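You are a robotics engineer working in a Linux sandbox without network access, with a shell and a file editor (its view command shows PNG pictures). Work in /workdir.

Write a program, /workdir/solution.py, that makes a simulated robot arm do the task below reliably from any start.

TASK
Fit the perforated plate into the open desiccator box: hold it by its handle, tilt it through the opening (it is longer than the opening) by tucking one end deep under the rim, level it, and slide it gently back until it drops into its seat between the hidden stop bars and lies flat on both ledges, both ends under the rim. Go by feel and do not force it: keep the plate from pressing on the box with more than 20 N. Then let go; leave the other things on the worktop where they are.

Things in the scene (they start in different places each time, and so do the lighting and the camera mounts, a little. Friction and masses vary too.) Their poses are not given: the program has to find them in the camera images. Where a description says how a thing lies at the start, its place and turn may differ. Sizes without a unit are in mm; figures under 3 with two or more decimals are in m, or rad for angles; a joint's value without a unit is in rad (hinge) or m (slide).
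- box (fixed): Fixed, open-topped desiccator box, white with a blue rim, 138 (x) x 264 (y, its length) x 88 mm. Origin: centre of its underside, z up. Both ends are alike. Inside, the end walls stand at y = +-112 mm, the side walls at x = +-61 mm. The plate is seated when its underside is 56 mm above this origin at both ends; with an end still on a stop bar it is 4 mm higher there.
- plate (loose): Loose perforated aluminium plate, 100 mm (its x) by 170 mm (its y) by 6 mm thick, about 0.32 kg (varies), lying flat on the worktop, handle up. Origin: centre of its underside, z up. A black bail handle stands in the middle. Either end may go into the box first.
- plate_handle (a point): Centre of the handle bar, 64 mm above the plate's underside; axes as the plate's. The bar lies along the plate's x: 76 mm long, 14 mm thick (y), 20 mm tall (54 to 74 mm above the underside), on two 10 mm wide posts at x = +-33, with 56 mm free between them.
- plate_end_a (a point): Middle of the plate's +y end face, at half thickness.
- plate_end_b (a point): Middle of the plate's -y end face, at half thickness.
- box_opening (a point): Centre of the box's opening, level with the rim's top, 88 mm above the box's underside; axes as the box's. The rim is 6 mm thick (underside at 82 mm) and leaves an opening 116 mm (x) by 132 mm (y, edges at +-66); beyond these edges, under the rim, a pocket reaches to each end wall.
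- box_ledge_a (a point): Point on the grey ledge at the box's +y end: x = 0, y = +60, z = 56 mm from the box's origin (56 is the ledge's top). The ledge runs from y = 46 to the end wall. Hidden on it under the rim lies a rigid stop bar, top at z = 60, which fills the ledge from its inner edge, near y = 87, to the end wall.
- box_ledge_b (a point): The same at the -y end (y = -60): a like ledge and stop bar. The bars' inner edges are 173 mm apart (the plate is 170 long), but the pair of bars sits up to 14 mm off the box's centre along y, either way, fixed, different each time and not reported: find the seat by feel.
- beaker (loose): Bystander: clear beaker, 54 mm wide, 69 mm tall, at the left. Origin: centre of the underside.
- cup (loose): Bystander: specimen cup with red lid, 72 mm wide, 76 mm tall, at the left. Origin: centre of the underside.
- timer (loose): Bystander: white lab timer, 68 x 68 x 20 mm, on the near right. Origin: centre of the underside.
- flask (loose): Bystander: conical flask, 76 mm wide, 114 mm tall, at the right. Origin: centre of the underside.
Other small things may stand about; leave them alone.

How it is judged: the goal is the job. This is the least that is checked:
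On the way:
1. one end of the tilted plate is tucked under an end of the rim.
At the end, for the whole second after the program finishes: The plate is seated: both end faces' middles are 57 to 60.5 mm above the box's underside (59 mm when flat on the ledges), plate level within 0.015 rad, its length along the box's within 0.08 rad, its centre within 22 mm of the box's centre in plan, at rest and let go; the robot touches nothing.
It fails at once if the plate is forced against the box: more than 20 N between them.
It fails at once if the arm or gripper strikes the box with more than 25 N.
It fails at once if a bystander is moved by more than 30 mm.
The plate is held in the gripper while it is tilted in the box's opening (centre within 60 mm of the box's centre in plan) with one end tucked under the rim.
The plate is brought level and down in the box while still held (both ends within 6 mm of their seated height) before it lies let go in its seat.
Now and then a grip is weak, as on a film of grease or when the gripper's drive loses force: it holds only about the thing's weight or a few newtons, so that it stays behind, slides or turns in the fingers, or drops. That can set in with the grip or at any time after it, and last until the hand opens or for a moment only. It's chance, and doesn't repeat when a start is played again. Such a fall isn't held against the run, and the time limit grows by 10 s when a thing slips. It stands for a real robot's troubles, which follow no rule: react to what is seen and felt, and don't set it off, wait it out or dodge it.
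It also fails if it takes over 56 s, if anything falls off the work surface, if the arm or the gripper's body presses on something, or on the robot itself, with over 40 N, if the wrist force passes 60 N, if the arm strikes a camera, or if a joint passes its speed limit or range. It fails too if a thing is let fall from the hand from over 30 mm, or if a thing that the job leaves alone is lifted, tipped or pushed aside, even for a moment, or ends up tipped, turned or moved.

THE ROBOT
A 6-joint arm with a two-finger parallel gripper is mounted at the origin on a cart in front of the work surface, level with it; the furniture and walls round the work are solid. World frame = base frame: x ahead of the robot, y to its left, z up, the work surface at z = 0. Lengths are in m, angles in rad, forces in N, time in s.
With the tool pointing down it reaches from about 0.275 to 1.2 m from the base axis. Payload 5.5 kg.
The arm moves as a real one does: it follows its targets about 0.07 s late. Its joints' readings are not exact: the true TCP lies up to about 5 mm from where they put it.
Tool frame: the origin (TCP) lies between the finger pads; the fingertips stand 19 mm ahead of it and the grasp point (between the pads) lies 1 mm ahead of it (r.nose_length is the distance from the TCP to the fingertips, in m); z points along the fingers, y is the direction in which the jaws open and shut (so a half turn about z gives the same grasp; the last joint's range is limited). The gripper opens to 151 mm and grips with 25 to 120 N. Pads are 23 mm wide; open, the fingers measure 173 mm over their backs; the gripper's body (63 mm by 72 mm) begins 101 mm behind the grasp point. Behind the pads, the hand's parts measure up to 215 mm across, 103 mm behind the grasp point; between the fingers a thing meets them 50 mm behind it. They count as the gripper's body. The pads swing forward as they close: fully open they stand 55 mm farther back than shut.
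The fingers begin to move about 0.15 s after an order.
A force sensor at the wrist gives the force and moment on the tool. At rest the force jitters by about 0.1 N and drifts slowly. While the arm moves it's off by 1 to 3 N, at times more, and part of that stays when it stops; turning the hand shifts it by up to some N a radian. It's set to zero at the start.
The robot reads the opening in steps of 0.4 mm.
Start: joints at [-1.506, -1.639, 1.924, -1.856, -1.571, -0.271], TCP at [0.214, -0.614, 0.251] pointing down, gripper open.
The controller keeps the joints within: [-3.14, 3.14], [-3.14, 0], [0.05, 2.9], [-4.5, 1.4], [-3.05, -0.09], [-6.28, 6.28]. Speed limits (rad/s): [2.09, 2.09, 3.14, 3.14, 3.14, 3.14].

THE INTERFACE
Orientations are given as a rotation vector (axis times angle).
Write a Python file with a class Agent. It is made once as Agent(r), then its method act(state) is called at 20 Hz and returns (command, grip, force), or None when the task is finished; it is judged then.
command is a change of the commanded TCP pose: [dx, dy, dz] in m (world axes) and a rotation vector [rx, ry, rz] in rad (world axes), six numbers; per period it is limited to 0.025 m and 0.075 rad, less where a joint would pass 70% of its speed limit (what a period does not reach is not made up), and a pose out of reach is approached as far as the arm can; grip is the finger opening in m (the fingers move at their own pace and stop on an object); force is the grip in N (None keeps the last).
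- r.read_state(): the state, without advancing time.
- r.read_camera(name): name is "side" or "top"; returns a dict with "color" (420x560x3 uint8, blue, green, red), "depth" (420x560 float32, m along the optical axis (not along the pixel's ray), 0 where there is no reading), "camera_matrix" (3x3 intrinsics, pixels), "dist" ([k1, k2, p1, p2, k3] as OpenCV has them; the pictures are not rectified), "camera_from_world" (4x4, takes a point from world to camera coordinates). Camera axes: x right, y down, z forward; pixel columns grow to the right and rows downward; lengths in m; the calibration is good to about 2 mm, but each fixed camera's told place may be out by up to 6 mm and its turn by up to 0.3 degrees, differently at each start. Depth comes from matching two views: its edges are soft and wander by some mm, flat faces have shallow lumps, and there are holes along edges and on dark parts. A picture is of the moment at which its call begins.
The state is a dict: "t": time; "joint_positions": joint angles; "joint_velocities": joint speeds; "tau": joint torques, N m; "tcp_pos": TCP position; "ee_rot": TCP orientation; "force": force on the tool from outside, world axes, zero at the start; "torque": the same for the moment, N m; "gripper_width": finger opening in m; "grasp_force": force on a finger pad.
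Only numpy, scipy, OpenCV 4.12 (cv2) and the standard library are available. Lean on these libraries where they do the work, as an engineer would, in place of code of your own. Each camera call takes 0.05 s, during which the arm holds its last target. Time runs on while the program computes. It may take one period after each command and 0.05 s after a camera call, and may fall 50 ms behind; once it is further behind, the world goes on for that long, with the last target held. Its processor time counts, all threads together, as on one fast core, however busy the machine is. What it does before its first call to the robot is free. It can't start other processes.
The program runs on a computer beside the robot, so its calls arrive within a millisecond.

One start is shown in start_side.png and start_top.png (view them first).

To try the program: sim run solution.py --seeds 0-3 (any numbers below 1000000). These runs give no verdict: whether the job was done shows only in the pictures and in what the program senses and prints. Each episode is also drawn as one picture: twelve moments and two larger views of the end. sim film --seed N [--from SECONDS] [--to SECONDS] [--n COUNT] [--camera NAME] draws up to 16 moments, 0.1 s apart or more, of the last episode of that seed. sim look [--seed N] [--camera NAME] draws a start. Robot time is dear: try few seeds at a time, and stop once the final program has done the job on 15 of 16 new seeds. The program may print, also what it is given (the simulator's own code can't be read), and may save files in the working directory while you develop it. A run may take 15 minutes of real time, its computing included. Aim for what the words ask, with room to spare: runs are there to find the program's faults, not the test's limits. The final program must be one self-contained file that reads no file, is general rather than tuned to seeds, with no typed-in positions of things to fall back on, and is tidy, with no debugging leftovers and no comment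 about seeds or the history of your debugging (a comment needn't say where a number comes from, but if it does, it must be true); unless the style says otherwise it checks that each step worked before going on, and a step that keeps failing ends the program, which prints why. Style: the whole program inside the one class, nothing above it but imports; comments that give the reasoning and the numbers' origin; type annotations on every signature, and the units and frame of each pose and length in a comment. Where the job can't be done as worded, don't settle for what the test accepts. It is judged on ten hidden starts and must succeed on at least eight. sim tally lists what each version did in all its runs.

View /workdir/start_side.png

View /workdir/start_top.png

```bash
cd /workdir; ls -la; sim --help; sim run --help; sim film --help; sim look --help; python3 -c "import matplotlib; print(1)"; nproc
```

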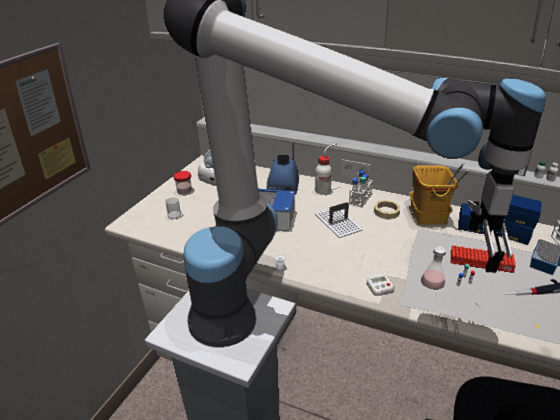

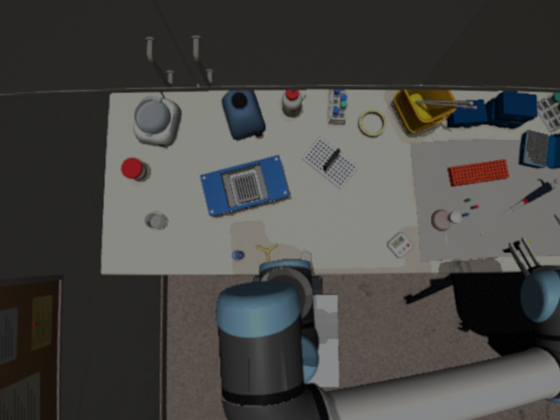

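```text
total 616
drwxr-xr-x  3 agent agent   4096 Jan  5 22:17 .
drwxr-xr-x 23 root  root    4096 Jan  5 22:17 ..
drwxr-xr-x  2 agent agent   4096 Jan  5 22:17 pics
-rw-r--r--  1 agent agent 353155 Jan  1  1970 start_side.png
-rw-r--r--  1 agent agent 259045 Jan  1  1970 start_top.png
usage: sim [-h] {run,look,film,tally} ...

positional arguments:
  {run,look,film,tally}

options:
  -h, --help            show this help message and exit
usage: sim run [-h] [--seeds SEEDS] [--film] program

positional arguments:
  program

options:
  -h, --help     show this help message and exit
  --seeds SEEDS
  --film
usage: sim film [-h] [--seed SEED] [--from START] [--to STOP] [--n N]
                [--camera CAMERA]

options:
  -h, --help       show this help message and exit
  --seed SEED
  --from START
  --to STOP
  --n N
  --camera CAMERA
usage: sim look [-h] [--seed SEED] [--camera CAMERA]

options:
  -h, --help       show this help message and exit
  --seed SEED
  --camera CAMERA
4
Traceback (most recent call last):
  File "<string>", line 1, in <module>
    import matplotlib; print(1)
    ^^^^^^^^^^^^^^^^^
ModuleNotFoundError: No module named 'matplotlib'
```

```bash
cd /workdir; mkdir -p data; cat > cap.py <<'E'
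import numpy as np, pickle, time
class Agent:
    def __init__(s,r):
        s.r=r
    def act(s,st):
        d={'st':st,'top':[s.r.read_camera('top') for i in range(4)],'side':[s.r.read_camera('side') for i in range(2)]}
        print(st, s.r.nose_length, [a for a in dir(s.r) if a[0]!='_'])
        for k in('top','side'): print({a:b for a,b in d[k][0].items() if a not in('color','depth')})
        pickle.dump(d,open('data/cap_%d.pkl'%int(abs(d['top'][0]['camera_from_world'][0,3])*1e7),'wb'))
        return None
E
sim run cap.py --seeds 0-3; ls -la data pics; sim look --seed 5 --camera foo; sim tally
```

```text
seed 0: ran (1.6 s)
  peaks (forces smoothed over 0.04 s; joint_speed as a share of its limit): {'wrist_N': 0.04, 'joint_speed': 0.0}
  printed:
    {'t': 0.0, 'joint_positions': array([-1.50600457, -1.63870236,  1.92420852, -1.8562982 , -1.57079988,
           -0.27101177]), 'joint_velocities': array([ 0.00100717, -0.00037466, -0.00176853, -0.00130897, -0.00118999,
           -0.00014089]), 'tau': array([ 3.57429912e-02, -4.04800073e+01, -4.71239358e+01, -4.54111002e+00,
           -7.97381774e-03,  1.73854177e-02]), 'tcp_pos': array([ 0.21418356, -0.61370952,  0.25100644]), 'ee_rot': array([-2.56143569e+00,  1.81896806e+00,  8.57730164e-06]), 'force': array([0., 0., 0.]), 'torque': array([-5.82390398e-05, -8.19441896e-04,  4.95688925e-04]), 'grasp_force': 0.0, 'gripper_width': 0.15093} 0.019 ['PlanningError', 'nose_length', 'read_camera', 'read_state']
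    {'camera_matrix': array([[412.69882147,   0.        , 278.49258403],
           [  0.        , 412.69882147, 201.30460627],
           [  0.        ,   0.        ,   1.        ]]), 'dist': array([-0.09348623,  0.        ,  0.        ,  0.        ,  0.        ]), 'camera_from_world': array([[ 0.00264464, -0.99999457,  0.00196494,  0.03087184],
           [-0.99168752, -0.00287543, -0.12863743,  0.46211026],
           [ 0.12864238, -0.00160841, -0.99168975,  1.33601473],
           [ 0.        ,  0.        ,  0.        ,  1.        ]])}
    {'camera_matrix': array([[453.30870747,   0.        , 276.8268047 ],
           [  0.        , 453.30870747, 208.32343757],
           [  0.        ,   0.        ,   1.        ]]), 'dist': array([-0.13425155,  0.        ,  0.        ,  0.        ,  0.        ]), 'camera_from_world': array([[ 0.39701381, -0.91760494, -0.01952443, -0.16873448],
           [-0.4990376 , -0.19796398, -0.84366566,  0.28448066],
           [ 0.77028664,  0.34469034, -0.5365138 ,  1.26085211],
           [ 0.        ,  0.        ,  0.        ,  1.        ]])}
seed 1: ran (1.6 s)
  peaks (forces smoothed over 0.04 s; joint_speed as a share of its limit): {'wrist_N': 0.04, 'joint_speed': 0.0}
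  printed:
    {'t': 0.0, 'joint_positions': array([-1.50599903, -1.63869729,  1.9242008 , -1.85630371, -1.57079832,
           -0.27099713]), 'joint_velocities': array([-0.00050572,  0.00069183, -0.00144585, -0.00048949,  0.00301992,
            0.00176803]), 'tau': array([ 4.51654494e-02, -4.05369848e+01, -4.71024305e+01, -4.53465725e+00,
            4.00409323e-02,  4.04678633e-02]), 'tcp_pos': array([ 0.21418798, -0.61371492,  0.25100908]), 'ee_rot': array([ 2.56142482e+00, -1.81897788e+00,  1.40677477e-06]), 'force': array([0., 0., 0.]), 'torque': array([0.0094978 , 0.0063315 , 0.00357887]), 'grasp_force': 0.0, 'gripper_width': 0.15093} 0.019 ['PlanningError', 'nose_length', 'read_camera', 'read_state']
    {'camera_matrix': array([[412.69882147,   0.        , 278.49258403],
           [  0.        , 412.69882147, 201.30460627],
           [  0.        ,   0.        ,   1.        ]]), 'dist': array([-0.09348623,  0.        ,  0.        ,  0.        ,  0.        ]), 'camera_from_world': array([[-0.01921806, -0.99980471,  0.00460498,  0.02279826],
           [-0.99437108,  0.01863321, -0.10430228,  0.42796178],
           [ 0.1041961 , -0.00658355, -0.99453498,  1.3426174 ],
           [ 0.        ,  0.        ,  0.        ,  1.        ]])}
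    {'camera_matrix': array([[453.30870747,   0.        , 276.8268047 ],
           [  0.        , 453.30870747, 208.32343757],
           [  0.        ,   0.        ,   1.        ]]), 'dist': array([-0.13425155,  0.        ,  0.        ,  0.        ,  0.        ]), 'camera_from_world': array([[ 0.39839485, -0.91718234, -0.00762175, -0.18057537],
           [-0.51549935, -0.21702799, -0.8289507 ,  0.27771255],
           [ 0.75864482,  0.3341787 , -0.55926974,  1.26512392],
           [ 0.        ,  0.        ,  0.        ,  1.        ]])}
seed 2: ran (1.6 s)
  peaks (forces smoothed over 0.04 s; joint_speed as a share of its limit): {'wrist_N': 0.04, 'joint_speed': 0.0}
  printed:
    {'t': 0.0, 'joint_positions': array([-1.50599158, -1.6386971 ,  1.92420436, -1.85629872, -1.57080434,
           -0.27099269]), 'joint_velocities': array([-0.00077855, -0.0006741 ,  0.0018136 ,  0.00039091,  0.00195985,
           -0.00174957]), 'tau': array([ 3.58990841e-02, -4.05752858e+01, -4.71256339e+01, -4.54197623e+00,
           -4.03116264e-03, -3.12939921e-02]), 'tcp_pos': array([ 0.21419002, -0.61370966,  0.25100599]), 'ee_rot': array([ 2.56142999e+00, -1.81897576e+00, -1.45933884e-05]), 'force': array([0., 0., 0.]), 'torque': array([-0.0001458 ,  0.00137982,  0.00104052]), 'grasp_force': 0.0, 'gripper_width': 0.15093} 0.019 ['PlanningError', 'nose_length', 'read_camera', 'read_state']
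    {'camera_matrix': array([[412.69882147,   0.        , 278.49258403],
           [  0.        , 412.69882147, 201.30460627],
           [  0.        ,   0.        ,   1.        ]]), 'dist': array([-0.09348623,  0.        ,  0.        ,  0.        ,  0.        ]), 'camera_from_world': array([[-0.02924711, -0.99955099, -0.0065142 ,  0.03326928],
           [-0.99172675,  0.02983185, -0.12485238,  0.44550992],
           [ 0.12499065,  0.00280874, -0.99215394,  1.36354006],
           [ 0.        ,  0.        ,  0.        ,  1.        ]])}
    {'camera_matrix': array([[453.30870747,   0.        , 276.8268047 ],
           [  0.        , 453.30870747, 208.32343757],
           [  0.        ,   0.        ,   1.        ]]), 'dist': array([-0.13425155,  0.        ,  0.        ,  0.        ,  0.        ]), 'camera_from_world': array([[ 0.41630446, -0.90901578, -0.01951661, -0.15859064],
           [-0.49133452, -0.20685307, -0.84605094,  0.31438731],
           [ 0.76503659,  0.36180397, -0.53274469,  1.25496094],
           [ 0.        ,  0.        ,  0.        ,  1.        ]])}
seed 3: ran (1.6 s)
  peaks (forces smoothed over 0.04 s; joint_speed as a share of its limit): {'wrist_N': 0.04, 'joint_speed': 0.0}
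  printed:
    {'t': 0.0, 'joint_positions': array([-1.50599695, -1.63869809,  1.92419884, -1.85629935, -1.57079087,
           -0.27100004]), 'joint_velocities': array([-0.00113884,  0.00139927,  0.00066179,  0.00082641,  0.00020202,
           -0.0012358 ]), 'tau': array([-4.67770296e-04, -4.06396352e+01, -4.71354227e+01, -4.49322873e+00,
            1.64727935e-02, -6.22601497e-03]), 'tcp_pos': array([ 0.21419205, -0.61371364,  0.25101038]), 'ee_rot': array([-2.56143147e+00,  1.81897298e+00, -8.91389905e-06]), 'force': array([0., 0., 0.]), 'torque': array([-0.00747709,  0.00117112,  0.00569997]), 'grasp_force': 0.0, 'gripper_width': 0.15093} 0.019 ['PlanningError', 'nose_length', 'read_camera', 'read_state']
    {'camera_matrix': array([[412.69882147,   0.        , 278.49258403],
           [  0.        , 412.69882147, 201.30460627],
           [  0.        ,   0.        ,   1.        ]]), 'dist': array([-0.09348623,  0.        ,  0.        ,  0.        ,  0.        ]), 'camera_from_world': array([[-0.01244515, -0.99991439, -0.00404197,  0.02495941],
           [-0.99367139,  0.01281854, -0.11159234,  0.44222692],
           [ 0.1116346 ,  0.0026276 , -0.99374585,  1.36267057],
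           [ 0.        ,  0.        ,  0.        ,  1.        ]])}
    {'camera_matrix': array([[453.30870747,   0.        , 276.8268047 ],
           [  0.        , 453.30870747, 208.32343757],
           [  0.        ,   0.        ,   1.        ]]), 'dist': array([-0.13425155,  0.        ,  0.        ,  0.        ,  0.        ]), 'camera_from_world': array([[ 0.43455799, -0.90020341,  0.02816345, -0.17690723],
           [-0.47722074, -0.25666479, -0.84046627,  0.27865963],
           [ 0.76381917,  0.35179115, -0.54113147,  1.27321458],
           [ 0.        ,  0.        ,  0.        ,  1.        ]])}
4 run
data:
total 38616
drwxr-xr-x 2 agent agent    4096 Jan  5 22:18 .
drwxr-xr-x 4 agent agent    4096 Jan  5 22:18 ..
-rw-r--r-- 1 agent agent 9881913 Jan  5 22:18 cap_227982.pkl
-rw-r--r-- 1 agent agent 9881913 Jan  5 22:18 cap_249594.pkl
-rw-r--r-- 1 agent agent 9881913 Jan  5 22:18 cap_308718.pkl
-rw-r--r-- 1 agent agent 9881913 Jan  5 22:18 cap_332692.pkl

pics:
total 8
drwxr-xr-x 2 agent agent 4096 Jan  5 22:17 .
drwxr-xr-x 4 agent agent 4096 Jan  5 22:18 ..
version 1, cap.py: 4 runs, on seeds 0-3; peak wrist force 0 N, highest fall 0 mm, largest shift of a thing to be left alone 0 mm
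The program as it stands hasn't run.
refused: cameras: side, top
```

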